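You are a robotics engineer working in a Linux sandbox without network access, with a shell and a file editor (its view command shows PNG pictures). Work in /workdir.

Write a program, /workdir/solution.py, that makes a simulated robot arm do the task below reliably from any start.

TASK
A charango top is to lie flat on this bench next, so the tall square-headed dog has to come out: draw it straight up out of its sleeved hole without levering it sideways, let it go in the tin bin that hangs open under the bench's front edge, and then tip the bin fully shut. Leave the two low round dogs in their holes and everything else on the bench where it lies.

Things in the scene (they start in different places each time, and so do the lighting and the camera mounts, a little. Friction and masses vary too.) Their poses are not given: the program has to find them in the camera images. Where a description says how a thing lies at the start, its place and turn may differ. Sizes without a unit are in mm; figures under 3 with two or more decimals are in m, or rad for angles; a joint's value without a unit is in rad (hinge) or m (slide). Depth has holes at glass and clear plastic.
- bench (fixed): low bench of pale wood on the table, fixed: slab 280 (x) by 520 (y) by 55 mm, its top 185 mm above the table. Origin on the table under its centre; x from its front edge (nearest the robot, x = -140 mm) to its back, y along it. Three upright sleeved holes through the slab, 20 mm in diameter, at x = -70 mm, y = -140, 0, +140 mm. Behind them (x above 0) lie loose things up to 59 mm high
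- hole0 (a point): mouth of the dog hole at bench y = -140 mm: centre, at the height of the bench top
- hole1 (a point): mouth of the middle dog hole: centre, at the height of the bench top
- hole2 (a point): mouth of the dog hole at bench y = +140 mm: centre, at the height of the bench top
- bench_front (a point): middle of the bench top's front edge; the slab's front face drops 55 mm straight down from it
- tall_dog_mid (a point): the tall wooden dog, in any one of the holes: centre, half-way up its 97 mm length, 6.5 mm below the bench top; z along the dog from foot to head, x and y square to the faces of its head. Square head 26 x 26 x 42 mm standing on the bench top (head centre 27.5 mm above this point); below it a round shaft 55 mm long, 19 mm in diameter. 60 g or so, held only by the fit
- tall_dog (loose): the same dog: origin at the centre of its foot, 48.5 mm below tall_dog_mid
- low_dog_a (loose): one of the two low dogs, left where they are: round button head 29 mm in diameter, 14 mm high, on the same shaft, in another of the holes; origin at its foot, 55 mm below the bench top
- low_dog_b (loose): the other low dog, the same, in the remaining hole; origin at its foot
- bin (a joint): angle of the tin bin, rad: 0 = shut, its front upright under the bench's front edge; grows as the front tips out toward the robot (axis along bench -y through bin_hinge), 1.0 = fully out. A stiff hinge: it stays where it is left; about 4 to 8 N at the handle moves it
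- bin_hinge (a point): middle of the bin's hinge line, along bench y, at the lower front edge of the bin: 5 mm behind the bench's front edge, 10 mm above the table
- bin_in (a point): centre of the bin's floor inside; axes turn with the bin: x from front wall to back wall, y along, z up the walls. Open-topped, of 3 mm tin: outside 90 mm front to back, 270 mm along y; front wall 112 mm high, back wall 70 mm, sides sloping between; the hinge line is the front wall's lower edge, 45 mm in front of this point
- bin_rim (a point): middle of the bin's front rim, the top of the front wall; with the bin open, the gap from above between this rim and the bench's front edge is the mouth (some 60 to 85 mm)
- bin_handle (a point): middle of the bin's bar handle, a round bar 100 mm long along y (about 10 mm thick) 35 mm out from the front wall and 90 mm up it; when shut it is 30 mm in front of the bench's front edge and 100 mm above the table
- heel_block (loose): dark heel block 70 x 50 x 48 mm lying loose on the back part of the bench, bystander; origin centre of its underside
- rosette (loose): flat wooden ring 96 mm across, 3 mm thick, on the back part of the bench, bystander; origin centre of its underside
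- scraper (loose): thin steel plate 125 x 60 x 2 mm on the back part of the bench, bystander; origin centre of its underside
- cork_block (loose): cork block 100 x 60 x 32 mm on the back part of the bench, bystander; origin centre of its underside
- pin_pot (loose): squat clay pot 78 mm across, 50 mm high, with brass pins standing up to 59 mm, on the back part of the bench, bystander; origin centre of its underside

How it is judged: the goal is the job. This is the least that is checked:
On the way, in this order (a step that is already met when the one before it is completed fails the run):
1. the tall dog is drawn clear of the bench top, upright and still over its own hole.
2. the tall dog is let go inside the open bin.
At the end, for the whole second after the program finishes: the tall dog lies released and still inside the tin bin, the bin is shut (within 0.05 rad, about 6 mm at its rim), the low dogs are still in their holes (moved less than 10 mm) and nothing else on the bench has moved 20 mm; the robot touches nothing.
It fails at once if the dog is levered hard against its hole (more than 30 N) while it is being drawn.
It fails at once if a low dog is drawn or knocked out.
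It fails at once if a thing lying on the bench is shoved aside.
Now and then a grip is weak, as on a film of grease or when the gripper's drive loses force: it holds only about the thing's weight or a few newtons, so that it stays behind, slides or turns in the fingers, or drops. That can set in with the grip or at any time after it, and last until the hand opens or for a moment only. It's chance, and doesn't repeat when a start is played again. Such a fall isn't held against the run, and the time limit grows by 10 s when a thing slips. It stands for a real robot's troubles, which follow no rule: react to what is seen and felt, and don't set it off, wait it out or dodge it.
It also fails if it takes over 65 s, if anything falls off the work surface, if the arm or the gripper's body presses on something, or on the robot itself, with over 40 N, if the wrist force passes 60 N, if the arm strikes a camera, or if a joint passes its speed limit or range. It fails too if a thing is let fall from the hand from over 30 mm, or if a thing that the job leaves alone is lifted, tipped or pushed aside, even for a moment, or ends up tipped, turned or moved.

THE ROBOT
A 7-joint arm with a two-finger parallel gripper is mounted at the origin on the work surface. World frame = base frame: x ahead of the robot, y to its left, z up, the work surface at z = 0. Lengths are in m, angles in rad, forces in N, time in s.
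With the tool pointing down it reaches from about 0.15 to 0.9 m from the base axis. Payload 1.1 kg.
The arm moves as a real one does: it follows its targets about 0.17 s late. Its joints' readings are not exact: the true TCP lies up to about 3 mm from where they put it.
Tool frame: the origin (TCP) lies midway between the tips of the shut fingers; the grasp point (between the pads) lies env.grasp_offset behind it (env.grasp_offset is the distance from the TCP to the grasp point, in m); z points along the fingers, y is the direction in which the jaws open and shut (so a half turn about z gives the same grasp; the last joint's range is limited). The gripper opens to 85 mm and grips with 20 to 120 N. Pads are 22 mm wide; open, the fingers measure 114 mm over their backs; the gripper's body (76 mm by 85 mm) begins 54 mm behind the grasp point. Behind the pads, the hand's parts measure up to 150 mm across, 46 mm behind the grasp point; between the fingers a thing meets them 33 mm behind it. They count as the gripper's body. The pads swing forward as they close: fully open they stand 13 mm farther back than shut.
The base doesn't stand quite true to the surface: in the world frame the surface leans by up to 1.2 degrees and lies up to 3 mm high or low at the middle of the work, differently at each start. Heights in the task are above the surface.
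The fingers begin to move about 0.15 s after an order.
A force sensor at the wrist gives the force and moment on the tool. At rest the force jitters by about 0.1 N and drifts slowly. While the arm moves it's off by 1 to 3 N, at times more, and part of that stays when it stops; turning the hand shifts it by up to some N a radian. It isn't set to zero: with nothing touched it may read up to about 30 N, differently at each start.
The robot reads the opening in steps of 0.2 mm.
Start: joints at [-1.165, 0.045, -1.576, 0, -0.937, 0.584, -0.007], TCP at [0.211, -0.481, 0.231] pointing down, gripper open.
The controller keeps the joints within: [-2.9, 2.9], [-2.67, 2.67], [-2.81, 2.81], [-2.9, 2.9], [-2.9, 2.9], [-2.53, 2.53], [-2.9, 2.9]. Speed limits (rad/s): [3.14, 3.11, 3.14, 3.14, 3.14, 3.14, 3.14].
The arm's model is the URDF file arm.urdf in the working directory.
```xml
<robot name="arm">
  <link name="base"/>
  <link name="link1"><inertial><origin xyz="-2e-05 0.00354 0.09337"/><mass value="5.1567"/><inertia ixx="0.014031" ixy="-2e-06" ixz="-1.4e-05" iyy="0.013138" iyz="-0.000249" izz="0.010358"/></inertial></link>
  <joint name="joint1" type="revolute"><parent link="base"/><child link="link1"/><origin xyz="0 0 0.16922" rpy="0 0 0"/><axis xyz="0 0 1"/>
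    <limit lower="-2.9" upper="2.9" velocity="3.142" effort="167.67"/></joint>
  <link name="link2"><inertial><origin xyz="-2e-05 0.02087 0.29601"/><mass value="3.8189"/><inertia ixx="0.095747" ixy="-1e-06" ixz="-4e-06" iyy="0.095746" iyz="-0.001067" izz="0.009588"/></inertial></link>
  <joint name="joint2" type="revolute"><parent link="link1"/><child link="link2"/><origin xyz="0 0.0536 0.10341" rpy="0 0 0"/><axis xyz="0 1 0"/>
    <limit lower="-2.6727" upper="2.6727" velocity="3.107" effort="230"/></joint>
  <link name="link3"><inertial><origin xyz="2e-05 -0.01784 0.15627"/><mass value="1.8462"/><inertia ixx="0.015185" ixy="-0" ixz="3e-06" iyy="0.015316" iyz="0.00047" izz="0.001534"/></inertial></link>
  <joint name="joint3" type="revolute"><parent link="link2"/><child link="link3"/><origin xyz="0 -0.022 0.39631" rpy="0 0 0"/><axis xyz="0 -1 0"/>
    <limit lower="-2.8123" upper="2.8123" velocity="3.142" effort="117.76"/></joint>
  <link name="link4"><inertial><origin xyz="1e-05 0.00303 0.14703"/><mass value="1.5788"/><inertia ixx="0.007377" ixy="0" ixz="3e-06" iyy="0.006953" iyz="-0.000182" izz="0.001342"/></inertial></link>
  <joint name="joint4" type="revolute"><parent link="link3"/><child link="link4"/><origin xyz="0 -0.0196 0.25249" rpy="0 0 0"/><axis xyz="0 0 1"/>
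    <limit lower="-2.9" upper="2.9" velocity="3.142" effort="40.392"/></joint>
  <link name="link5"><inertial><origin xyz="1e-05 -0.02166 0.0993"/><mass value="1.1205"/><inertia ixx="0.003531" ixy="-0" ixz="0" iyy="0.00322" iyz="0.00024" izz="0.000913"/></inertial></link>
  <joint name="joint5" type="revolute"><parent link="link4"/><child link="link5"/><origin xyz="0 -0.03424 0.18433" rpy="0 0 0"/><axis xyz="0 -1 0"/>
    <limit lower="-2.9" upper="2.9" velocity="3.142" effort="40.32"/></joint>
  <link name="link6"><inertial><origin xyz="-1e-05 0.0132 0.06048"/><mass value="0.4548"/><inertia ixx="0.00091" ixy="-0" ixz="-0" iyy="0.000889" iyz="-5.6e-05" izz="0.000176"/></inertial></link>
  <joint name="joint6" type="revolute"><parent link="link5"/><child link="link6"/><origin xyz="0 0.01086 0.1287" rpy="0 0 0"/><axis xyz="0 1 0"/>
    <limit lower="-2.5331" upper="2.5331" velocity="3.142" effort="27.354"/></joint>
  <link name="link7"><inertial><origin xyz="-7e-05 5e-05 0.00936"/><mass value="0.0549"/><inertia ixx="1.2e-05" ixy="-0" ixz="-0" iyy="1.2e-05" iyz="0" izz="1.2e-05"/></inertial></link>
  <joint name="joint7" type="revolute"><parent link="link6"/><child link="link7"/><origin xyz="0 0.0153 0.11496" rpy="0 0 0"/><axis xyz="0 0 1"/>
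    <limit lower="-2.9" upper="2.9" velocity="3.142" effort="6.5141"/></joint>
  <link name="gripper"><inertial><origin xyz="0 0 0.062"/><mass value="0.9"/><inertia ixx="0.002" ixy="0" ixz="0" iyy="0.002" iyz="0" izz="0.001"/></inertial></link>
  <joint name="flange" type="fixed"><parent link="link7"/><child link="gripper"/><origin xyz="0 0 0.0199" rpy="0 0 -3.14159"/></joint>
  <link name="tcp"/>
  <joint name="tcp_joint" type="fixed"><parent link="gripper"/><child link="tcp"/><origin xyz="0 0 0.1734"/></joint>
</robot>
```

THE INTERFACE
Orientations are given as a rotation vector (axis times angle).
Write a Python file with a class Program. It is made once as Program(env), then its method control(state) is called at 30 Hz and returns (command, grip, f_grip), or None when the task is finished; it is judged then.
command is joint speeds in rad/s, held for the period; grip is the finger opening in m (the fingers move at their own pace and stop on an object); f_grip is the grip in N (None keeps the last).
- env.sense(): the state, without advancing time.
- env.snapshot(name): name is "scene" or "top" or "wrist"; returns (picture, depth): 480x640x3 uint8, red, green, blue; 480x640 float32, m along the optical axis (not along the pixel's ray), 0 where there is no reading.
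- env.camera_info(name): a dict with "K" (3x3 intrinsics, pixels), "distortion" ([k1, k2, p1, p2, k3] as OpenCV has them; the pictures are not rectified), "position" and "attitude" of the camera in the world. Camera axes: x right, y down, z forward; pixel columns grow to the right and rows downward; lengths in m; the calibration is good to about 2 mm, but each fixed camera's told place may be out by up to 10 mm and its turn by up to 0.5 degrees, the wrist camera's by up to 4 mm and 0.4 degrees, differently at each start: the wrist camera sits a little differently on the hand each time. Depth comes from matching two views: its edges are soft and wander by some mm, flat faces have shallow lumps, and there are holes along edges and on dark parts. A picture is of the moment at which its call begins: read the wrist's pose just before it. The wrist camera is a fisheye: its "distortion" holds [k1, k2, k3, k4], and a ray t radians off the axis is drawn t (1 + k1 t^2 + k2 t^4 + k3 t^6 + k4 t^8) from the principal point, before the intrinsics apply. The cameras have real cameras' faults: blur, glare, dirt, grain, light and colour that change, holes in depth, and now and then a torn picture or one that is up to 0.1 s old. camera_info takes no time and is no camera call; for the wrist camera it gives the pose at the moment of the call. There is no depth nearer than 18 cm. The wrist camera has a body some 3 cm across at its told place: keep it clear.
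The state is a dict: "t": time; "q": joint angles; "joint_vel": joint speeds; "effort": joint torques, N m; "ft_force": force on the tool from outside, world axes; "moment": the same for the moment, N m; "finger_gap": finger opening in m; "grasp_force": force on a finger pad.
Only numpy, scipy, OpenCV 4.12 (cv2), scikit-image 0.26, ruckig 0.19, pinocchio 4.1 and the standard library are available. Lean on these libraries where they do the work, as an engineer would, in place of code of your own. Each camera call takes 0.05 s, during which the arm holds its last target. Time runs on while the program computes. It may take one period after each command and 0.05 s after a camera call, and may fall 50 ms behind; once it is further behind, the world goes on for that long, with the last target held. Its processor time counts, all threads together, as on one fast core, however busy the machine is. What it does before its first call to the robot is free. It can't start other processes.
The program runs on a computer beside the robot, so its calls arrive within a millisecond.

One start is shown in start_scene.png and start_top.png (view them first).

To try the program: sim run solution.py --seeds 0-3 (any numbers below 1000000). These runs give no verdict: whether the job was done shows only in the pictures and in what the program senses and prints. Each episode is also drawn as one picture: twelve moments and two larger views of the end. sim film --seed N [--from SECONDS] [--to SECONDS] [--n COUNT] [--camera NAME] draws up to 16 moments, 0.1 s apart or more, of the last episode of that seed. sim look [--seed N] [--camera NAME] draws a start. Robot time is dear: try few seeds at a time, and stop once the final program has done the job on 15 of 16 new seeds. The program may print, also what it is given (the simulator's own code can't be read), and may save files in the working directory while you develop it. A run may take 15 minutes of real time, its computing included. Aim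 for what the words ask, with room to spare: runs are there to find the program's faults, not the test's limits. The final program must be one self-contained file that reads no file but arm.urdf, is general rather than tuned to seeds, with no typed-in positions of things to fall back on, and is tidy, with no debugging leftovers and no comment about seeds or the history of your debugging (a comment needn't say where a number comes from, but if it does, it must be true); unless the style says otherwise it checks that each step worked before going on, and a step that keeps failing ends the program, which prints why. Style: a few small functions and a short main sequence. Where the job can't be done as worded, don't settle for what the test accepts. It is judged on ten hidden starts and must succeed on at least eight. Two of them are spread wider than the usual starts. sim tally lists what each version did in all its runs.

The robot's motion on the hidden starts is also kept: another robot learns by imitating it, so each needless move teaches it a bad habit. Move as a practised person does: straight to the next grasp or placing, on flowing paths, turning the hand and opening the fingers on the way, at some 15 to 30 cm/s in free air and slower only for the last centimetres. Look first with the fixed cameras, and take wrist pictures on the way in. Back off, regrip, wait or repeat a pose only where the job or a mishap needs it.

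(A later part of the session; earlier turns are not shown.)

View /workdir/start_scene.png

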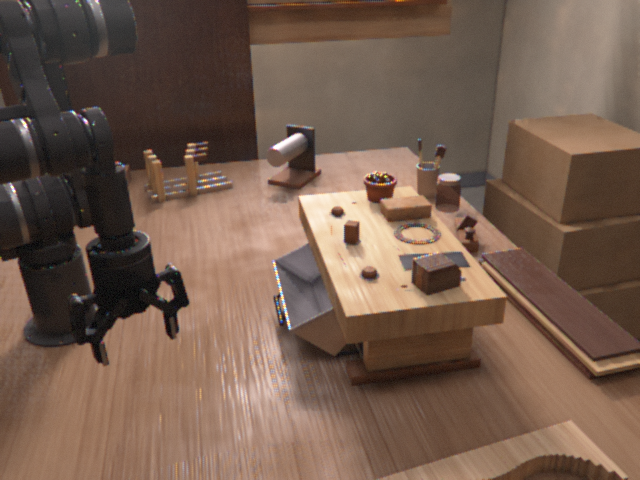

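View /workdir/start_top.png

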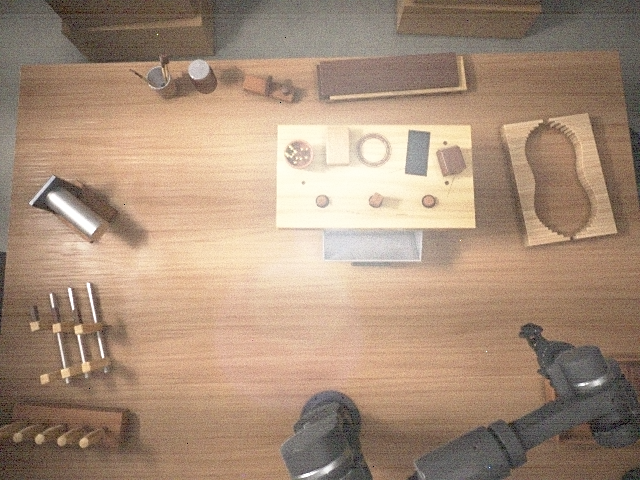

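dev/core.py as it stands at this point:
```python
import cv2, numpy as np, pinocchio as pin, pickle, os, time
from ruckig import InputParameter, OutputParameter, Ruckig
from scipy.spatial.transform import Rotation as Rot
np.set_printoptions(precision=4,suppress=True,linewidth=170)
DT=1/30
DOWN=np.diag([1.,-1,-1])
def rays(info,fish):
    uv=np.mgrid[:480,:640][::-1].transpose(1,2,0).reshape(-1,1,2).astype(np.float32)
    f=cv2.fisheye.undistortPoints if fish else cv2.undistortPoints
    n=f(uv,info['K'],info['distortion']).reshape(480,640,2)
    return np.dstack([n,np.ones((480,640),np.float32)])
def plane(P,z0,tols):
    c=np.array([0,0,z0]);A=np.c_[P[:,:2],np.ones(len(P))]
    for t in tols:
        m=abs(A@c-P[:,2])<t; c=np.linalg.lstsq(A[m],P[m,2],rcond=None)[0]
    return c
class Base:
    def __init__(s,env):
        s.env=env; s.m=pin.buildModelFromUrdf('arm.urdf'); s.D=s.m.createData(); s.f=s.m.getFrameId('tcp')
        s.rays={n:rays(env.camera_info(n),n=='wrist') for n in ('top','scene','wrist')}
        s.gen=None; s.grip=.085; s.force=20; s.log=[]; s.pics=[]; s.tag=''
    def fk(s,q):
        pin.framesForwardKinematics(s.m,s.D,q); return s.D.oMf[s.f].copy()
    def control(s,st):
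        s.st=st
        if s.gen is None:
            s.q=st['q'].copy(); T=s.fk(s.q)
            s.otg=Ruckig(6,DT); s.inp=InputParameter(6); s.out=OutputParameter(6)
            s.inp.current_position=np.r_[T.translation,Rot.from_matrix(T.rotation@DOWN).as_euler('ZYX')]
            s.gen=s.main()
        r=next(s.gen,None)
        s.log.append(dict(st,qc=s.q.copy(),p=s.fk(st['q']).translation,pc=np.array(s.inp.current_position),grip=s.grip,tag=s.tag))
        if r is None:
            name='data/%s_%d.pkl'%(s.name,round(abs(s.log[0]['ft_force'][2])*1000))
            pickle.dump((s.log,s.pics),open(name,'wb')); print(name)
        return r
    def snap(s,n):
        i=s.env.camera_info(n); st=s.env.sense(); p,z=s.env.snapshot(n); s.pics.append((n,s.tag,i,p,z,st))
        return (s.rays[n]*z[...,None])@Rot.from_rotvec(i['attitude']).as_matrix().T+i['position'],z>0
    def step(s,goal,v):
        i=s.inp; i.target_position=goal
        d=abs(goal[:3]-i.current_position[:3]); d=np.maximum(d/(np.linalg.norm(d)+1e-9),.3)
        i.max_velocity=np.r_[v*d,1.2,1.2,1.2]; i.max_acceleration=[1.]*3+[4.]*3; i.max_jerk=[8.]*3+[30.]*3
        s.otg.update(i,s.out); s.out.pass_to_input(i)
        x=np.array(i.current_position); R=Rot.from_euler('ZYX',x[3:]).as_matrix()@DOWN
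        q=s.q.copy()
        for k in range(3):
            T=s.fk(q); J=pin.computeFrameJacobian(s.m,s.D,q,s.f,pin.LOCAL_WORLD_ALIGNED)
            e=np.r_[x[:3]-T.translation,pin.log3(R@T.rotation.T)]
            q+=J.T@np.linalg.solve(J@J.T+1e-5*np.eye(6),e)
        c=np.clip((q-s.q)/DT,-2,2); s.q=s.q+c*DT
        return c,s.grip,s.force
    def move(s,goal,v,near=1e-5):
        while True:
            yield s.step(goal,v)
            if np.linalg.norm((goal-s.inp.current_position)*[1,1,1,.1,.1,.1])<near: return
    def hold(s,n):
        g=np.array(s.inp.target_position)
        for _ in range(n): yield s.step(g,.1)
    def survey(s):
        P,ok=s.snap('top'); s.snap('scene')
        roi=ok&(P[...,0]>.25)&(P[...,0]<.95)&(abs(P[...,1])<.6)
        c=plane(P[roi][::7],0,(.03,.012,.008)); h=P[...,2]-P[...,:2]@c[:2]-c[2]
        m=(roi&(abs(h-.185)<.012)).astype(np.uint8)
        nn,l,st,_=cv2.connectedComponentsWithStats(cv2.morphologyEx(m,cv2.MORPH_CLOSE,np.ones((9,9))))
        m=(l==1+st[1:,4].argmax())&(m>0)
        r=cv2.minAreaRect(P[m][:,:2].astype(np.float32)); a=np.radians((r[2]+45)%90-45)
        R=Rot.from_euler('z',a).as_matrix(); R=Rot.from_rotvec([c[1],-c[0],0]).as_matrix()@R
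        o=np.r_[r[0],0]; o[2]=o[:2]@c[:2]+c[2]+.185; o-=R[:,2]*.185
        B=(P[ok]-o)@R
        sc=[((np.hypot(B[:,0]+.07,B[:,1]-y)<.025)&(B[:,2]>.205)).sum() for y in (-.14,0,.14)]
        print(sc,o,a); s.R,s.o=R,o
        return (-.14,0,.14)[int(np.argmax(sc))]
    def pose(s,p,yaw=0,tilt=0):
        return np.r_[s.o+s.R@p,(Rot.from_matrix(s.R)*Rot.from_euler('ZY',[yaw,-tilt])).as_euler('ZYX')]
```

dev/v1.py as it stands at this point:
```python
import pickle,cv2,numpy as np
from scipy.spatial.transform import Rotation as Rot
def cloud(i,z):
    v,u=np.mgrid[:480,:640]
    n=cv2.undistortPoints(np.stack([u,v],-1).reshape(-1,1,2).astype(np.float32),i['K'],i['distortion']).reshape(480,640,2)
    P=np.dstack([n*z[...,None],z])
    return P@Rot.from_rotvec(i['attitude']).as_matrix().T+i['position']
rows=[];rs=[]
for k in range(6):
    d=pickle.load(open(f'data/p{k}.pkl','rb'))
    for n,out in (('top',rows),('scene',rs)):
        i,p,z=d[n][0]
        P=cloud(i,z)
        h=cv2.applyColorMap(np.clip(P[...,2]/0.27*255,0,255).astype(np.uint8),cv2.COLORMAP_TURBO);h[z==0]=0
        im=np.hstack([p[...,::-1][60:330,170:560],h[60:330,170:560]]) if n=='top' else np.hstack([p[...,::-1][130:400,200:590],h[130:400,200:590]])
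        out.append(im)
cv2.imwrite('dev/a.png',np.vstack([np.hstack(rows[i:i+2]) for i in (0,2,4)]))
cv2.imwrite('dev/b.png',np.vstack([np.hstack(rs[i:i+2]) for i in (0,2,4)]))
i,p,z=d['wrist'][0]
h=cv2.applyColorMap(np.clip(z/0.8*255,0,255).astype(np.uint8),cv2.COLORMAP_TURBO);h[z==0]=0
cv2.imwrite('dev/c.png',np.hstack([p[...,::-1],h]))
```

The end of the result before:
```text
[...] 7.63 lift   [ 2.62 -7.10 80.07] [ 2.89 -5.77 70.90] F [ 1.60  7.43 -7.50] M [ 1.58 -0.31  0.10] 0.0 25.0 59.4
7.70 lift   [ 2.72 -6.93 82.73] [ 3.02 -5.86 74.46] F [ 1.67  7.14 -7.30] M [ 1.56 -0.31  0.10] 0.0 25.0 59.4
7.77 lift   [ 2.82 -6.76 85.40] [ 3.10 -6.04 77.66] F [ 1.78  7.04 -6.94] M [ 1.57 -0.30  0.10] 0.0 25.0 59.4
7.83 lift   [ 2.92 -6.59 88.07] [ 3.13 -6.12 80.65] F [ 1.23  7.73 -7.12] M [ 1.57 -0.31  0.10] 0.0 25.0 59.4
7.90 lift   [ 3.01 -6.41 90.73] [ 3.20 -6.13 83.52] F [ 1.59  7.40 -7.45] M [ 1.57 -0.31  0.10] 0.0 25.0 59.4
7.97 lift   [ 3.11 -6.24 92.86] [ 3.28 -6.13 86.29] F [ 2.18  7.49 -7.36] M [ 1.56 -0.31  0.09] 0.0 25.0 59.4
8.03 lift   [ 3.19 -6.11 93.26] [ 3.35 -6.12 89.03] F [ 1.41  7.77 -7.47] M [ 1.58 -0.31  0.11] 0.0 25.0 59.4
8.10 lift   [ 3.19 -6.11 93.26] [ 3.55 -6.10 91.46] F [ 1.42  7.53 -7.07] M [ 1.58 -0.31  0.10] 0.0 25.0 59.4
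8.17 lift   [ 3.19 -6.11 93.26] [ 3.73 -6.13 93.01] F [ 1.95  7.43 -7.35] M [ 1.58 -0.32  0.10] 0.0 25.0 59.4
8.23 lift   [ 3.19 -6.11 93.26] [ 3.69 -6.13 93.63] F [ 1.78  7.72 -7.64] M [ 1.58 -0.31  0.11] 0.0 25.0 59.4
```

```bash
cd /workdir; cat > dev/v5.py <<'E'
import sys; sys.path.insert(0,'dev')
from core import *
m=pin.buildModelFromUrdf('arm.urdf');D=m.createData();fid=m.getFrameId('tcp')
rows=[]
for f in sys.argv[2:]:
    log,pics=pickle.load(open(f,'rb'))
    for n,tag,i,p,z,st in pics:
        if n!='wrist' or tag not in sys.argv[1].split(','): continue
        pin.framesForwardKinematics(m,D,st['q']);T=D.oMf[fid]
        P=((rays(i,1)*z[...,None])@Rot.from_rotvec(i['attitude']).as_matrix().T+i['position'])[z>0]
        B=(P-T.translation)@T.rotation
        a=np.zeros((400,400,3),np.uint8);b=a.copy()
        for h in B[abs(B[:,1])<.012]: cv2.circle(a,(int(200+h[0]*2500),int(50+h[2]*2500)),1,(255,255,255),-1)
        for h in B[abs(B[:,0])<.02]: cv2.circle(b,(int(200+h[1]*2500),int(50+h[2]*2500)),1,(255,255,255),-1)
        for im in (a,b):
            for k in range(14): cv2.line(im,(0,50+25*k),(10+10*(k%5==0),50+25*k),(0,255,0))
        h=cv2.applyColorMap(np.clip((z-.17)/0.12*255,0,255).astype(np.uint8),cv2.COLORMAP_TURBO);h[z==0]=0
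        c=lambda x:cv2.resize(x[200:333,270:403],(400,400),interpolation=cv2.INTER_NEAREST)
        rows.append(np.hstack([c(p[...,::-1]),c(h),a,b]))
cv2.imwrite('dev/a.png',np.vstack(rows))
E
python dev/v5.py up,firm data/e2_*
```

View /workdir/dev/a.png

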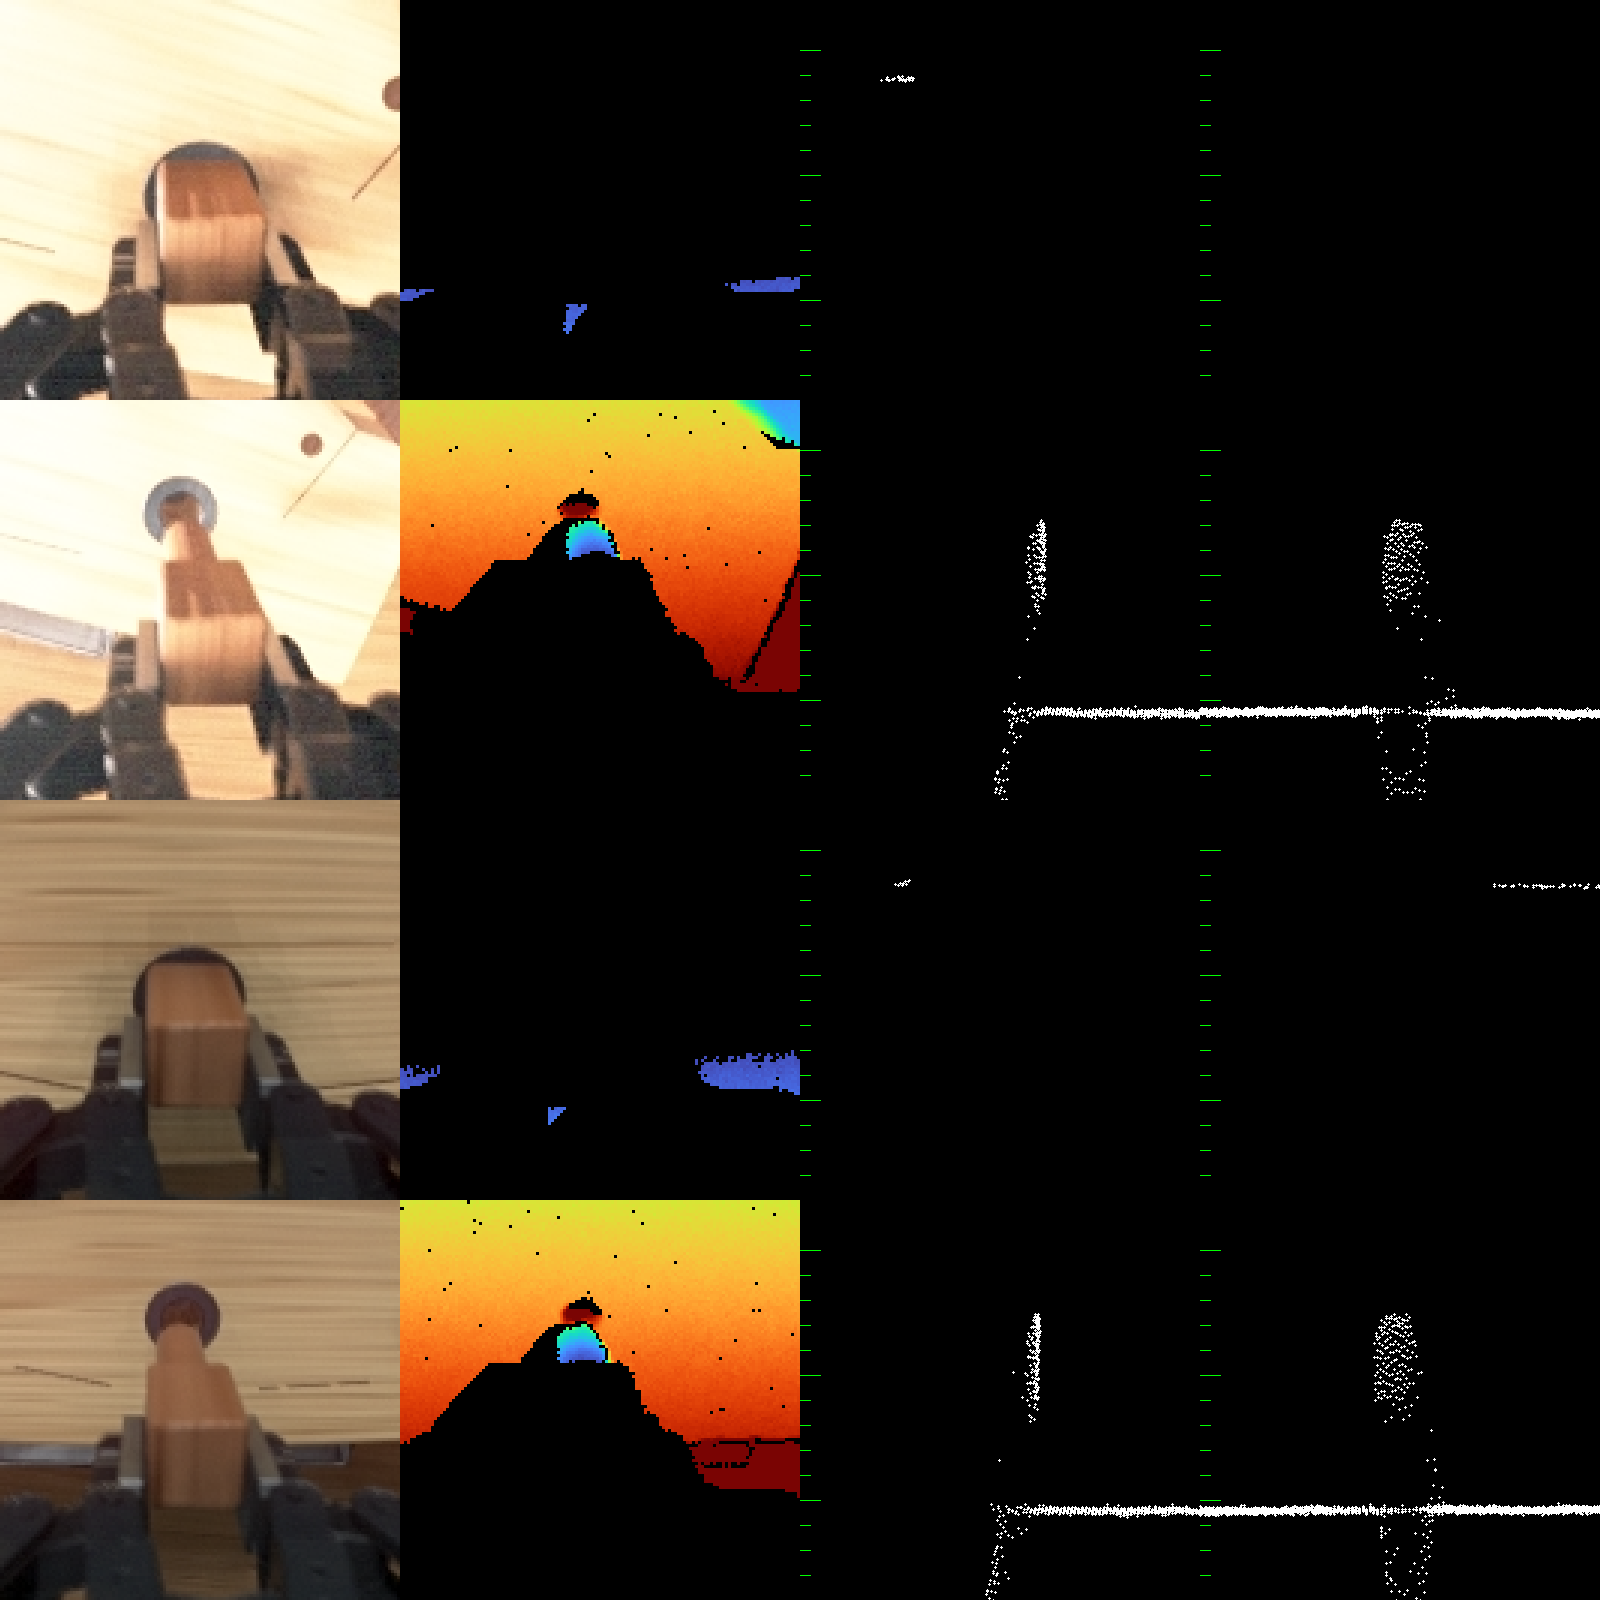

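```bash
cd /workdir; cat > solution.py <<'E'
"""Draw the tall dog out of the bench, lay it in the tin bin and tip the bin shut.

Places are in the bench's frame unless said otherwise. A hand pose is the TCP's place and the
hand's ZYX angles from pointing straight down, in the world. Whatever takes time is a generator
that yields one command per control period.
"""
import cv2
import numpy as np
import pinocchio as pin
from ruckig import InputParameter, OutputParameter, Ruckig, Synchronization
from scipy.spatial.transform import Rotation

DT = 1 / 30
TRIES = 4
DOWN = np.diag([1.0, -1.0, -1.0])

# Sizes from the task's description.
BENCH_SIZE = np.array([0.280, 0.520])
BENCH_TOP = 0.185
HOLES = np.array([[-0.070, y, BENCH_TOP] for y in (-0.140, 0.0, 0.140)])
HINGE = np.array([-0.135, 0.0, 0.010])
HEAD_WIDTH, HEAD_HEIGHT, DOG_LENGTH = 0.026, 0.042, 0.097

GRIP_DEPTH = 0.032      # of the fingertips below the top of the head
GRIP_FORCE = 50.0
YIELD_RATE = 0.001      # m/s that the hand gives way for each N of side load
PUSH_TILT = 0.7         # keeps the gripper's body off the slab while the tips shut the bin


class Failure(Exception):
    """A step that could not be made to work."""


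# ---------------------------------------------------------------- seeing

class Camera:
    """Turns a camera's depth pictures into points."""

    def __init__(self, env, name):
        self.env, self.name = env, name
        info = env.camera_info(name)
        pixels = np.mgrid[:480, :640][::-1].reshape(2, -1, 1).transpose(1, 2, 0)
        undistort = cv2.fisheye.undistortPoints if name == "wrist" else cv2.undistortPoints
        rays = undistort(np.ascontiguousarray(pixels, np.float32), info["K"], info["distortion"])
        self.rays = np.insert(rays.reshape(-1, 2), 2, 1.0, axis=1)

    def points(self, frame):
        """Take a picture and return its points in the given frame."""
        info = self.env.camera_info(self.name)
        depth = self.env.snapshot(self.name)[1].ravel()
        pose = frame.actInv(pin.SE3(pin.exp3(np.array(info["attitude"])), np.array(info["position"])))
        return (self.rays * depth[:, None])[depth > 0] @ pose.rotation.T + pose.translation


def local(frame, points):
    return (points - frame.translation) @ frame.rotation


def inside(points, low, high):
    for axis in range(3):
        points = points[(points[:, axis] > low[axis]) & (points[:, axis] < high[axis])]
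    return points


def level_frame(points, tolerances):
    """A frame with its xy plane fitted to the nearly level surface that most points lie on."""
    terms = np.c_[points[:, :2], np.ones(len(points))]
    plane = np.array([0, 0, np.median(points[:, 2])])
    for tolerance in tolerances:
        near = abs(terms @ plane - points[:, 2]) < tolerance
        plane = np.linalg.lstsq(terms[near], points[near, 2], rcond=None)[0]
    return pin.SE3(pin.exp3(np.array([plane[1], -plane[0], 0])), np.array([0, 0, plane[2]]))


def outline(points):
    """Centre, sides (short, long) and direction of the short side of the tightest rectangle."""
    centre, sides, degrees = cv2.minAreaRect(points[:, :2].astype(np.float32))
    return np.array(centre), np.sort(sides), np.radians(degrees + 90 * (sides[0] > sides[1]))


def dense(points, cell, count):
    """The points that share a cube of the given size with enough others."""
    keys = np.floor(points / cell) @ [1e6, 1e3, 1]
    _, index, counts = np.unique(keys, return_inverse=True, return_counts=True)
    return points[counts[index] >= count]


def find_bench(points):
    """The bench's frame from world points, or None if no slab of the right size is seen."""
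    points = inside(points, (0, -0.9, -0.05), (1.1, 0.9, 0.3))
    table = level_frame(points[::7], (0.03, 0.012, 0.008))
    top = inside(local(table, points), (0, -1, BENCH_TOP - 0.012), (2, 1, BENCH_TOP + 0.012))
    solid = dense(top * [1, 1, 0], 0.02, 25)
    if len(solid) < 2000:
        return None
    centre, sides, yaw = outline(solid)
    if np.any(abs(sides - BENCH_SIZE) > 0.02):
        return None
    yaw = (yaw + np.pi / 2) % np.pi - np.pi / 2
    return table * pin.SE3(pin.rpy.rpyToMatrix(0, 0, yaw), np.append(centre, 0))


def find_tall_hole(points):
    """The one hole that has something well above a low dog's height over it, or None."""
    counts = [len(inside(points, hole + [-0.035, -0.035, 0.022], hole + [0.035, 0.035, 0.06]))
              for hole in HOLES]
    return HOLES[np.argmax(counts)] if max(counts) > 20 + 2 * np.median(counts) else None


def bin_frame(angle):
    """On the hinge line: x across the bin's floor, z up its front wall."""
    return pin.SE3(pin.rpy.rpyToMatrix(0, -angle, 0), HINGE)


def find_bin_angle(points):
    """The angle that puts the most points on the bin's front wall, or None."""
    x, _, z = (inside(points, (-0.25, -0.12, 0.025), (-0.11, 0.12, 0.12)) - HINGE).T
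    on_wall = (np.hypot(x, z) > 0.04) & (np.hypot(x, z) < 0.105)
    angles = np.arange(-0.15, 1.15, 0.01)
    off = np.outer(np.cos(angles), x[on_wall]) + np.outer(np.sin(angles), z[on_wall]) - 0.002
    support = np.exp(-(off / 0.005) ** 2).sum(axis=1)
    return angles[support.argmax()] if support.max() > 100 else None


def find_head(points):
    """From points about a hole's mouth: the head's x, y, height, yaw and the bench top's frame."""
    around = inside(points, (-0.05, -0.11, -0.02), (0.07, 0.11, 0.02))
    if len(around) < 500:
        return None
    top = level_frame(around[::5], (0.006, 0.003, 0.002))
    dog = inside(local(top, inside(points, (-0.05, -0.05, 0), (0.05, 0.05, 0.13))),
                 (-1, -1, 0.03), (1, 1, 1))
    if len(dog) < 60:
        return None
    height = np.percentile(dog[:, 2], 80)
    centre, sides, yaw = outline(dense(dog[abs(dog[:, 2] - height) < 0.005] * [1, 1, 0], 0.005, 2))
    if np.any(abs(sides - HEAD_WIDTH) > 0.005):
        return None
    return np.r_[centre, top.translation[2], height, yaw, pin.log3(top.rotation)]


def find_foot(points):
    """How far the held dog's foot is beyond the TCP, from points in the tool's frame, or None."""
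    shaft = inside(points, (-0.005, -0.016, 0), (0.025, 0.016, 0.1))
    return np.percentile(shaft[:, 2], 95) + 0.005 if len(shaft) > 60 else None


def dog_in_bin(points, angle):
    """Whether something of the dog's thickness stands proud of the bin's walls."""
    return len(inside(local(bin_frame(angle), points), (0.014, -0.12, 0.014), (0.06, 0.12, 0.1))) > 40


# ---------------------------------------------------------------- moving

class Arm:
    """Jerk-limited hand motion, turned into joint speeds."""

    def __init__(self):
        self.model = pin.buildModelFromUrdf("arm.urdf")
        self.data = self.model.createData()
        self.tcp = self.model.getFrameId("tcp")
        self.ruckig, self.plan, self.next = Ruckig(6, DT), InputParameter(6), OutputParameter(6)
        self.plan.synchronization = Synchronization.No
        self.plan.max_acceleration = [1.0] * 3 + [5.0] * 3
        self.plan.max_jerk = [10.0] * 3 + [40.0] * 3
        self.opening, self.grip_force = 0.085, 20.0

    def start(self, state):
        self.state, self.q, self.rest = state, state["q"].copy(), state["q"].copy()
        self.halt()
        self.tare()

    def tool(self, q):
        pin.framesForwardKinematics(self.model, self.data, q)
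        return self.data.oMf[self.tcp].copy()

    def tare(self):
        self.bias = self.state["ft_force"].copy()

    def force(self):
        return self.state["ft_force"] - self.bias

    def holds(self):
        return self.state["finger_gap"] > 0.015

    def halt(self):
        """Bring the target, which runs ahead of the hand, back to where the hand is."""
        tool = self.tool(self.state["q"])
        pose = np.r_[tool.translation, Rotation.from_matrix(tool.rotation @ DOWN).as_euler("ZYX")]
        self.plan.current_position = pose
        self.plan.current_velocity = self.plan.current_acceleration = np.zeros(6)
        self.aim(pose, 0.1)

    def aim(self, goal, speed):
        """Head for a pose, with all axes due at about the same time."""
        way = abs(goal - self.plan.current_position)
        duration = max(np.linalg.norm(way[:3]) / speed, way[3:].max() / 1.5, DT)
        self.plan.target_position = goal
        self.plan.max_velocity = np.maximum(way / duration, [0.3 * speed] * 3 + [0.3] * 3)

    def remaining(self):
        way = np.subtract(self.plan.target_position, self.plan.current_position)
        return np.linalg.norm(way * [1, 1, 1, 0.1, 0.1, 0.1])

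    def step(self):
        """The command for one period."""
        self.ruckig.update(self.plan, self.next)
        self.next.pass_to_input(self.plan)
        pose = np.array(self.plan.current_position)
        rotation = Rotation.from_euler("ZYX", pose[3:]).as_matrix() @ DOWN
        q = self.q.copy()
        q[2] += (self.rest[2] - q[2]) * 2 * DT      # the spare joint goes to unfolding the elbow
        for _ in range(3):
            tool = self.tool(q)
            error = np.r_[pose[:3] - tool.translation, pin.log3(rotation @ tool.rotation.T)]
            jac = pin.computeFrameJacobian(self.model, self.data, q, self.tcp, pin.LOCAL_WORLD_ALIGNED)
            q += jac.T @ np.linalg.solve(jac @ jac.T + 1e-5 * np.eye(6), error)
        speeds = (q - self.q) / DT
        speeds /= max(1.0, abs(speeds).max() / 2.2)
        self.q += speeds * DT
        return speeds, self.opening, self.grip_force

    def move(self, goal, speed, blend=1e-4, limit=25.0):
        """Go to within `blend` of a pose. False if a force over `limit` stopped the hand."""
        self.aim(goal, speed)
        while self.remaining() > blend:
            if np.linalg.norm(self.force()) > limit:
                self.halt()
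                return False
            yield self.step()
        return True

    def wait(self, seconds):
        for _ in range(round(seconds / DT)):
            yield self.step()

    def give_way(self, up):
        """Shift the target along the side load, and return that load."""
        side = self.force() - up * (self.force() @ up)
        shift = np.r_[side * YIELD_RATE * DT, 0, 0, 0]
        self.plan.target_position = shift + self.plan.target_position
        self.plan.current_position = shift + self.plan.current_position
        return np.linalg.norm(side)


# ---------------------------------------------------------------- the job

class Program:
    def __init__(self, env):
        self.top, self.scene, self.wrist = (Camera(env, name) for name in ("top", "scene", "wrist"))
        self.env, self.arm, self.job = env, Arm(), None

    def control(self, state):
        self.arm.state = state
        if self.job is None:
            self.arm.start(state)
            self.job = self.main()
        try:
            return next(self.job, None)
        except Failure as failure:
            print("Stopped:", failure)
            return None

    def main(self):
        self.survey()
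        yield from self.take_dog()
        yield from self.stow_dog()
        yield from self.shut_bin()
        print("The dog is in the bin and the bin is shut.")

    def pose(self, place, yaw=0.0, tilt=0.0):
        """The hand at a place; tilt leans its body away from the bench."""
        turn = Rotation.from_matrix(self.bench.rotation) * Rotation.from_euler("ZY", [yaw, -tilt])
        return np.r_[self.bench.act(np.array(place, float)), turn.as_euler("ZYX")]

    def survey(self):
        """Find the bench, the tall dog's hole and the bin's angle with the fixed cameras."""
        for _ in range(2 * TRIES):
            points = self.top.points(pin.SE3.Identity())
            self.bench = find_bench(points)
            if self.bench is not None:
                points = local(self.bench, points)
                self.angle, self.hole = find_bin_angle(points), find_tall_hole(points)
                if self.hole is None:
                    self.hole = find_tall_hole(self.scene.points(self.bench))
                if self.angle is not None and self.hole is not None:
                    return
        raise Failure("the fixed cameras do not show the bench, its bin and one tall dog")

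    def sight_head(self, height):
        """Fly toward the hole, correcting the bench's frame from wrist pictures on the way.

        Returns the head's height above the bench top and its yaw."""
        mouth, views = self.bench * pin.SE3(np.eye(3), self.hole), []
        goal = self.pose(self.hole + [0, 0, height])
        for blend in np.maximum(np.arange(0.19, -0.3, -0.05), 1e-4):
            yield from self.arm.move(goal, 0.3, blend)
            view = find_head(self.wrist.points(mouth))
            views += [] if view is None else [view]
            agreed = [v for v in views if np.linalg.norm((v - np.median(views, axis=0))[:2]) < 0.003]
            if len(agreed) >= 3:
                mean = np.mean(agreed, axis=0)
                correction = pin.SE3(pin.exp3(mean[5:] / 2), mean[:3])
                self.bench = mouth * correction * pin.SE3(np.eye(3), -self.hole)
                return mean[3], np.angle(sum(np.exp(4j * v[4]) for v in agreed)) / 4
        raise Failure("the wrist camera does not show the tall dog in its hole")

    def grip_head(self, height, yaw):
        """Come down around the head and close gently, letting the dog centre the hand."""
        arm, up = self.arm, self.bench.rotation[:, 2]
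        yield from arm.move(self.pose(self.hole + [0, 0, height + 0.012], yaw), 0.22, 0.015)
        arm.tare()
        arm.opening = HEAD_WIDTH + 0.014
        grasp = self.pose(self.hole + [0, 0, height - GRIP_DEPTH], yaw)
        if not (yield from arm.move(grasp, 0.08, limit=10)):
            return False
        for _ in range(round(3 / DT)):
            pad_force = arm.state["grasp_force"]
            if pad_force == 0 and np.linalg.norm(arm.force()) < 4:
                arm.tare()
            load = arm.give_way(up)
            arm.opening = max(0.0, arm.opening - 0.022 * DT * np.clip(1.5 - load / 5, 0.2, 1))
            if arm.opening < HEAD_WIDTH - 0.005 and load < 3 and pad_force > 10:
                arm.opening, arm.grip_force = 0.0, GRIP_FORCE
                return arm.holds()
            yield arm.step()
        return False

    def draw(self, height):
        """Pull along the hole, giving way to side loads. False if the dog stays behind."""
        arm, up = self.arm, self.bench.rotation[:, 2]
        rise = DOG_LENGTH - height + 0.04
        arm.aim(np.r_[up * rise, 0, 0, 0] + arm.plan.target_position, 0.08)
        while arm.remaining() > 0.008 and arm.holds():
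            if arm.give_way(up) > 14 or arm.force() @ up < -40:
                raise Failure("the dog binds in its hole")
            yield arm.step()
        return arm.holds()

    def take_dog(self):
        for attempt in range(TRIES):
            self.arm.opening, self.arm.grip_force = 0.05, 20.0
            height, yaw = yield from self.sight_head(0.17 if attempt else 0.125)
            if (yield from self.grip_head(height, yaw)) and (yield from self.draw(height)):
                return
            print("The dog is not in the hand; trying again.")
        raise Failure("the dog will not come out")

    def stow_dog(self):
        """Slide the dog foot first down the bin's front wall and let it go just off the floor."""
        arm, frame = self.arm, bin_frame(self.angle)
        y, tilt = 0.4 * self.hole[1], min(self.angle - 0.1, 0.75)
        yield from arm.move(self.pose([-0.195, y, BENCH_TOP + 0.1], 0, 0.3 * tilt), 0.25, 0.035)
        reach = find_foot(self.wrist.points(arm.tool(self.env.sense()["q"]))) or DOG_LENGTH - GRIP_DEPTH
        back = np.array([-np.sin(tilt), 0, np.cos(tilt)])
        place = frame.act(np.array([0.018, y, 0.011])) + reach * back
        yield from arm.move(self.pose(place + 0.07 * back, 0, tilt), 0.25, 0.025)
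        yield from arm.move(self.pose(place + 0.02 * back, 0, tilt), 0.15, 0.01)
        arm.tare()
        yield from arm.move(self.pose(place, 0, tilt), 0.06, limit=6)
        yield from arm.wait(0.07)
        arm.opening = 0.045
        yield from arm.wait(0.35)
        yield from arm.move(self.pose(place + 0.065 * back, 0, tilt), 0.18, 0.01)
        if not dog_in_bin(self.wrist.points(self.bench), self.angle):
            raise Failure("the dog is not in the bin")

    def shut_bin(self):
        """Push the front wall home with the shut fingertips, beside the handle."""
        arm, y = self.arm, np.copysign(0.085, self.hole[1])

        def at_wall(angle, out=0.0, up=0.092):
            return self.pose(bin_frame(angle).act(np.array([-0.011 - out, y, up])), 0, PUSH_TILT)

        arm.opening = 0.0
        for _ in range(TRIES):
            yield from arm.move(at_wall(self.angle, 0.016, 0.135), 0.2, 0.012)
            yield from arm.move(at_wall(self.angle, 0.016), 0.15, 0.01)
            arm.tare()
            for angle in np.linspace(self.angle, 0.08, 6):
                if not (yield from arm.move(at_wall(angle), 0.1, 0.012)):
                    break
            else:
                yield from arm.move(at_wall(0, -0.015), 0.025, limit=15)
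            yield from arm.move(self.pose([-0.21, y, 0.15], 0, PUSH_TILT), 0.2, limit=np.inf)
            self.angle = find_bin_angle(self.wrist.points(self.bench))
            if self.angle is None:
                raise Failure("the wrist camera does not show the bin")
            if self.angle < 0.1:
                return
        raise Failure("the bin will not shut")
E
cat > dev/wrap.py <<'E'

# ---- dev harness
import pickle, traceback
np.set_printoptions(precision=4,suppress=True,linewidth=170)
def _spy(name):
    f=globals()[name]
    def g(*a,**k):
        r=f(*a,**k); print(' ',name, (r.translation,pin.log3(r.rotation)) if isinstance(r,pin.SE3) else r); return r
    globals()[name]=g
for _n in SPY: _spy(_n)
class _Env:
    def __init__(s,e,o): s.e,s.o=e,o; s.grasp_offset=e.grasp_offset
    def sense(s): return s.e.sense()
    def camera_info(s,n): return s.e.camera_info(n)
    def snapshot(s,n):
        i=s.e.camera_info(n); st=s.e.sense(); p,z=s.e.snapshot(n); s.o.pics.append((n,s.o.tag(),i,p,z,st)); return p,z
_P=Program
class Program(_P):
    def __init__(s,e):
        s.pics=[];s.log=[]; super().__init__(_Env(e,s))
    def tag(s):
        import sys
        g=s.job; t=''
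        if g is not None and g.gi_running:
            f=sys._getframe()
            while f:
                if f.f_code.co_qualname.startswith('Program.') and f.f_code.co_name not in('tag','control'): return f.f_code.co_name
                f=f.f_back
        while g is not None:
            if g.gi_code.co_qualname.startswith('Program.'): t=g.gi_code.co_name
            g=g.gi_yieldfrom
        return t
    def control(s,st):
        try: r=super().control(st)
        except Exception: print(traceback.format_exc()); r=None
        a=s.arm; T=a.tool(st['q']); b=getattr(s,'bench',None)
        s.log.append(dict(st,qc=a.q.copy(),p=T.translation,R=T.rotation,pc=np.array(a.plan.current_position),grip=a.opening,tag=s.tag(),F=a.force(),bench=None if b is None else b.homogeneous,angle=getattr(s,'angle',None)))
        r=HOOK(s,r)
        if r is None:
            name='data/%s_%d.pkl'%(NAME,round(abs(s.log[0]['ft_force'][2])*1000))
            pickle.dump((s.log,s.pics),open(name,'wb')); print(name)
            seg=[]
            for l in s.log:
                if not seg or seg[-1][0]!=l['tag']: seg.append([l['tag'],l['t'],0,0])
                seg[-1][2]=max(seg[-1][2],np.linalg.norm(l['F'][:2])); seg[-1][3]=max(seg[-1][3],abs(l['F'][2]))
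            print(' | '.join('%s %.1f (%.0f,%.0f)'%tuple(x) for x in seg))
        return r
E
cat > dev/mk.sh <<'E'
#!/bin/bash
# mk.sh NAME [hookfile]
{ cat solution.py; echo "NAME='$1'"; echo "SPY=[n for n in list(globals()) if n.startswith('find_') or n=='dog_in_bin']"; echo "def HOOK(s,r): return r"; [ -n "$2" ] && cat $2; cat dev/wrap.py; } > dev/run_$1.py
E
chmod +x dev/mk.sh
cat > dev/t1.py <<'E'
import sys,pickle,glob,time; sys.path.insert(0,'.')
from solution import *
np.set_printoptions(precision=4,suppress=True,linewidth=170)
class E:
    def __init__(s,p): s.p=p
    def camera_info(s,n): return s.p[0]
    def snapshot(s,n): return s.p[1:3]
I=pin.SE3.Identity()
for k in range(6):
    d=pickle.load(open(f'data/p{k}.pkl','rb'))
    for j in (0,1):
        c=Camera(E(d['top'][j]),'top'); t=time.process_time(); P=c.points(I); b=find_bench(P)
        if b is None: print(k,None); continue
        B=local(b,P); print(k,b.translation,pin.log3(b.rotation),find_tall_hole(B),round(find_bin_angle(B),2),round(time.process_time()-t,3),find_tall_hole(Camera(E(d['scene'][j]),'scene').points(b)))
for f in glob.glob('data/e1_*'):
    log,pics=pickle.load(open(f,'rb'))
    P=Camera(E(pics[0][2:]),'top').points(I); b=find_bench(P); h=find_tall_hole(local(b,P)); print(f)
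    for p in pics[2:]:
        if p[0]=='wrist':
            c=Camera(E(p[2:]),'wrist'); t=time.process_time(); r=find_head(c.points(b*pin.SE3(np.eye(3),h)));t=time.process_time()-t; print(r,round(t,3),find_bin_angle(c.points(b)))
E
OMP_NUM_THREADS=1 python dev/t1.py
```

```text
0 [ 0.6398  0.043  -0.001 ] [0.0072 0.0203 0.1609] [-0.07   0.     0.185] 0.72 0.444 [-0.07   0.     0.185]
0 [ 0.6433  0.0414 -0.001 ] [0.0068 0.0197 0.1356] [-0.07   0.     0.185] 0.76 0.178 [-0.07   0.     0.185]
1 [ 0.7194 -0.0194 -0.    ] [ 0.0002 -0.018   0.0064] [-0.07   0.14   0.185] 0.82 0.245 [-0.07   0.14   0.185]
1 [ 0.7201 -0.0195  0.    ] [ 0.0001 -0.0177  0.0034] [-0.07   0.14   0.185] 0.81 0.162 [-0.07   0.14   0.185]
2 [ 0.6789 -0.0046  0.0063] [ 0.0159 -0.005  -0.1336] [-0.07  -0.14   0.185] 0.78 0.163 [-0.07  -0.14   0.185]
2 [ 0.6771 -0.0053  0.0064] [ 0.0156 -0.0049 -0.1274] [-0.07  -0.14   0.185] 0.77 0.168 [-0.07  -0.14   0.185]
3 [0.7044 0.0618 0.0023] [ 0.0129  0.0023 -0.1501] [-0.07  -0.14   0.185] 0.86 0.157 [-0.07  -0.14   0.185]
3 None
4 [ 0.6633 -0.0233  0.0003] [-0.0017  0.013  -0.1273] [-0.07   0.     0.185] 0.76 0.161 [-0.07   0.     0.185]
4 [ 0.6629 -0.0255  0.0003] [-0.0018  0.0128 -0.1474] [-0.07   0.     0.185] 0.75 0.178 [-0.07   0.     0.185]
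5 [0.6592 0.1264 0.0012] [ 0.018   0.0018 -0.0509] [-0.07  -0.14   0.185] 0.7 0.18 [-0.07  -0.14   0.185]
5 [0.6601 0.1277 0.0012] [ 0.0178  0.0026 -0.0813] [-0.07  -0.14   0.185] 0.69 0.17 [-0.07  -0.14   0.185]
data/e1_10162.pkl
[-0.0091  0.0003  0.0026  0.0422  0.2548  0.0077 -0.0025  0.    ] 0.014 0.9000000000000009
[-0.0087 -0.0003  0.0016  0.0424  1.8182  0.0085 -0.0032  0.    ] 0.016 0.9100000000000009
[-0.0079 -0.0009  0.001   0.0425  0.2542  0.0082 -0.0004 -0.    ] 0.017 0.9100000000000009
[-0.0081 -0.0007  0.0006  0.0426  0.2409  0.0076  0.0003  0.    ] 0.017 0.9100000000000009
[-0.0083 -0.0008  0.0001  0.0425  0.3257  0.0087  0.0006  0.    ] 0.02 None
[-0.0076 -0.0004  0.0001  0.0425  1.86    0.0077  0.0007  0.    ] 0.02 None
[-0.0082 -0.001   0.0002  0.0424  1.8454  0.0078  0.0006 -0.    ] 0.017 None
data/e1_476.pkl
[-0.0032  0.0079  0.0026  0.0422  2.7599  0.0135 -0.0017  0.    ] 0.019 0.8300000000000008
[-0.003   0.0086  0.0019  0.0423  2.7671  0.0124  0.      0.    ] 0.024 0.8400000000000009
[-0.0035  0.0092  0.0015  0.0423  2.7612  0.0125  0.0009  0.    ] 0.023 0.8400000000000009
[-0.0034  0.0099  0.0013  0.0423  1.1739  0.0129  0.0015 -0.    ] 0.024 0.8400000000000009
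[-0.0024  0.0103  0.0011  0.0423  2.767   0.0121  0.0027 -0.    ] 0.024 None
[-0.0026  0.0106  0.0011  0.0424  1.1918  0.0122  0.0028  0.    ] 0.022 None
[-0.0026  0.0098  0.0011  0.0422  2.742   0.0123  0.0014  0.    ] 0.021 None
data/e1_2608.pkl
[ 0.0041 -0.01    0.0011  0.042   3.0599 -0.0017 -0.0035 -0.    ] 0.02 0.6600000000000007
[ 0.0067 -0.0101  0.0005  0.0422  3.0128 -0.0007 -0.0012  0.    ] 0.022 0.6700000000000007
[ 0.0072 -0.0092  0.0002  0.0424  3.0624 -0.0008 -0.0006 -0.    ] 0.022 0.6900000000000007
[ 0.0067 -0.0096  0.0001  0.0423  3.0186 -0.0017  0.0004 -0.    ] 0.025 0.6900000000000007
[ 0.007  -0.0082 -0.0001  0.0423  1.4455 -0.0014 -0.0007 -0.    ] 0.025 0.7000000000000007
[ 0.0069 -0.0085 -0.0001  0.0423  3.0197 -0.0014  0.0002  0.    ] 0.023 0.7000000000000007
[ 0.0063 -0.0092 -0.0003  0.042   3.0702 -0.0019  0.      0.    ] 0.022 None
data/e1_8747.pkl
[-0.0092 -0.0018 -0.0077  0.0421  2.5418 -0.0003  0.0032  0.    ] 0.02 0.9300000000000009
[-0.0099 -0.002  -0.0077  0.0423  2.6671 -0.0007  0.0041  0.    ] 0.017 0.9300000000000009
[-0.0093 -0.002  -0.0077  0.0422  1.0223 -0.0008  0.0036 -0.    ] 0.021 0.9200000000000009
[-0.0087 -0.0017 -0.0077  0.0423  1.0475 -0.0013  0.0046 -0.    ] 0.024 0.9100000000000009
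[-0.0088 -0.0021 -0.0076  0.0422  2.601  -0.0015  0.0048  0.    ] 0.019 None
[-0.0086 -0.0014 -0.0076  0.0423  1.0421 -0.0015  0.0044  0.    ] 0.023 None
[-0.0085 -0.002  -0.0077  0.0422  2.6681 -0.002   0.0043 -0.    ] 0.019 None
```

```bash
cd /workdir; python - <<'E'
s=open('solution.py').read()
a=s.index('def dense'); b=s.index('def find_bench')
s=s[:a]+'''def dense(points, radius, count):
    """The points that have enough others near them, seen from above."""
    distances = cKDTree(points[:, :2]).query(points[:, :2], [count], distance_upper_bound=radius)[0]
    return points[np.isfinite(distances[:, 0])]


'''+s[b:]
s=s.replace("dense(top * [1, 1, 0], 0.02, 25)","dense(top, 0.010, 15)").replace("dense(dog[abs(dog[:, 2] - height) < 0.005] * [1, 1, 0], 0.005, 2)","dense(dog[abs(dog[:, 2] - height) < 0.005], 0.003, 4)")
s=s.replace("from scipy.spatial.transform","from scipy.spatial import cKDTree\nfrom scipy.spatial.transform")
open('solution.py','w').write(s)
E
OMP_NUM_THREADS=1 python dev/t1.py
```

```text
0 [ 0.6422  0.0426 -0.0011] [0.0069 0.0204 0.1405] [-0.07   0.     0.185] 0.74 0.823 [-0.07   0.     0.185]
0 None
1 None
1 None
2 None
2 None
3 None
3 None
4 [ 0.663  -0.0256  0.0003] [-0.0017  0.013  -0.1363] [-0.07   0.     0.185] 0.76 0.198 [-0.07   0.     0.185]
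4 None
5 None
5 None
Traceback (most recent call last):
  File "/workdir/dev/t1.py", line 17, in <module>
    P=Camera(E(pics[0][2:]),'top').points(I); b=find_bench(P); h=find_tall_hole(local(b,P)); print(f)
                                                                                ~~~~~^^^^^
  File "/workdir/solution.py", line 57, in local
    return (points - frame.translation) @ frame.rotation
                     ^^^^^^^^^^^^^^^^^
AttributeError: 'NoneType' object has no attribute 'translation'
```

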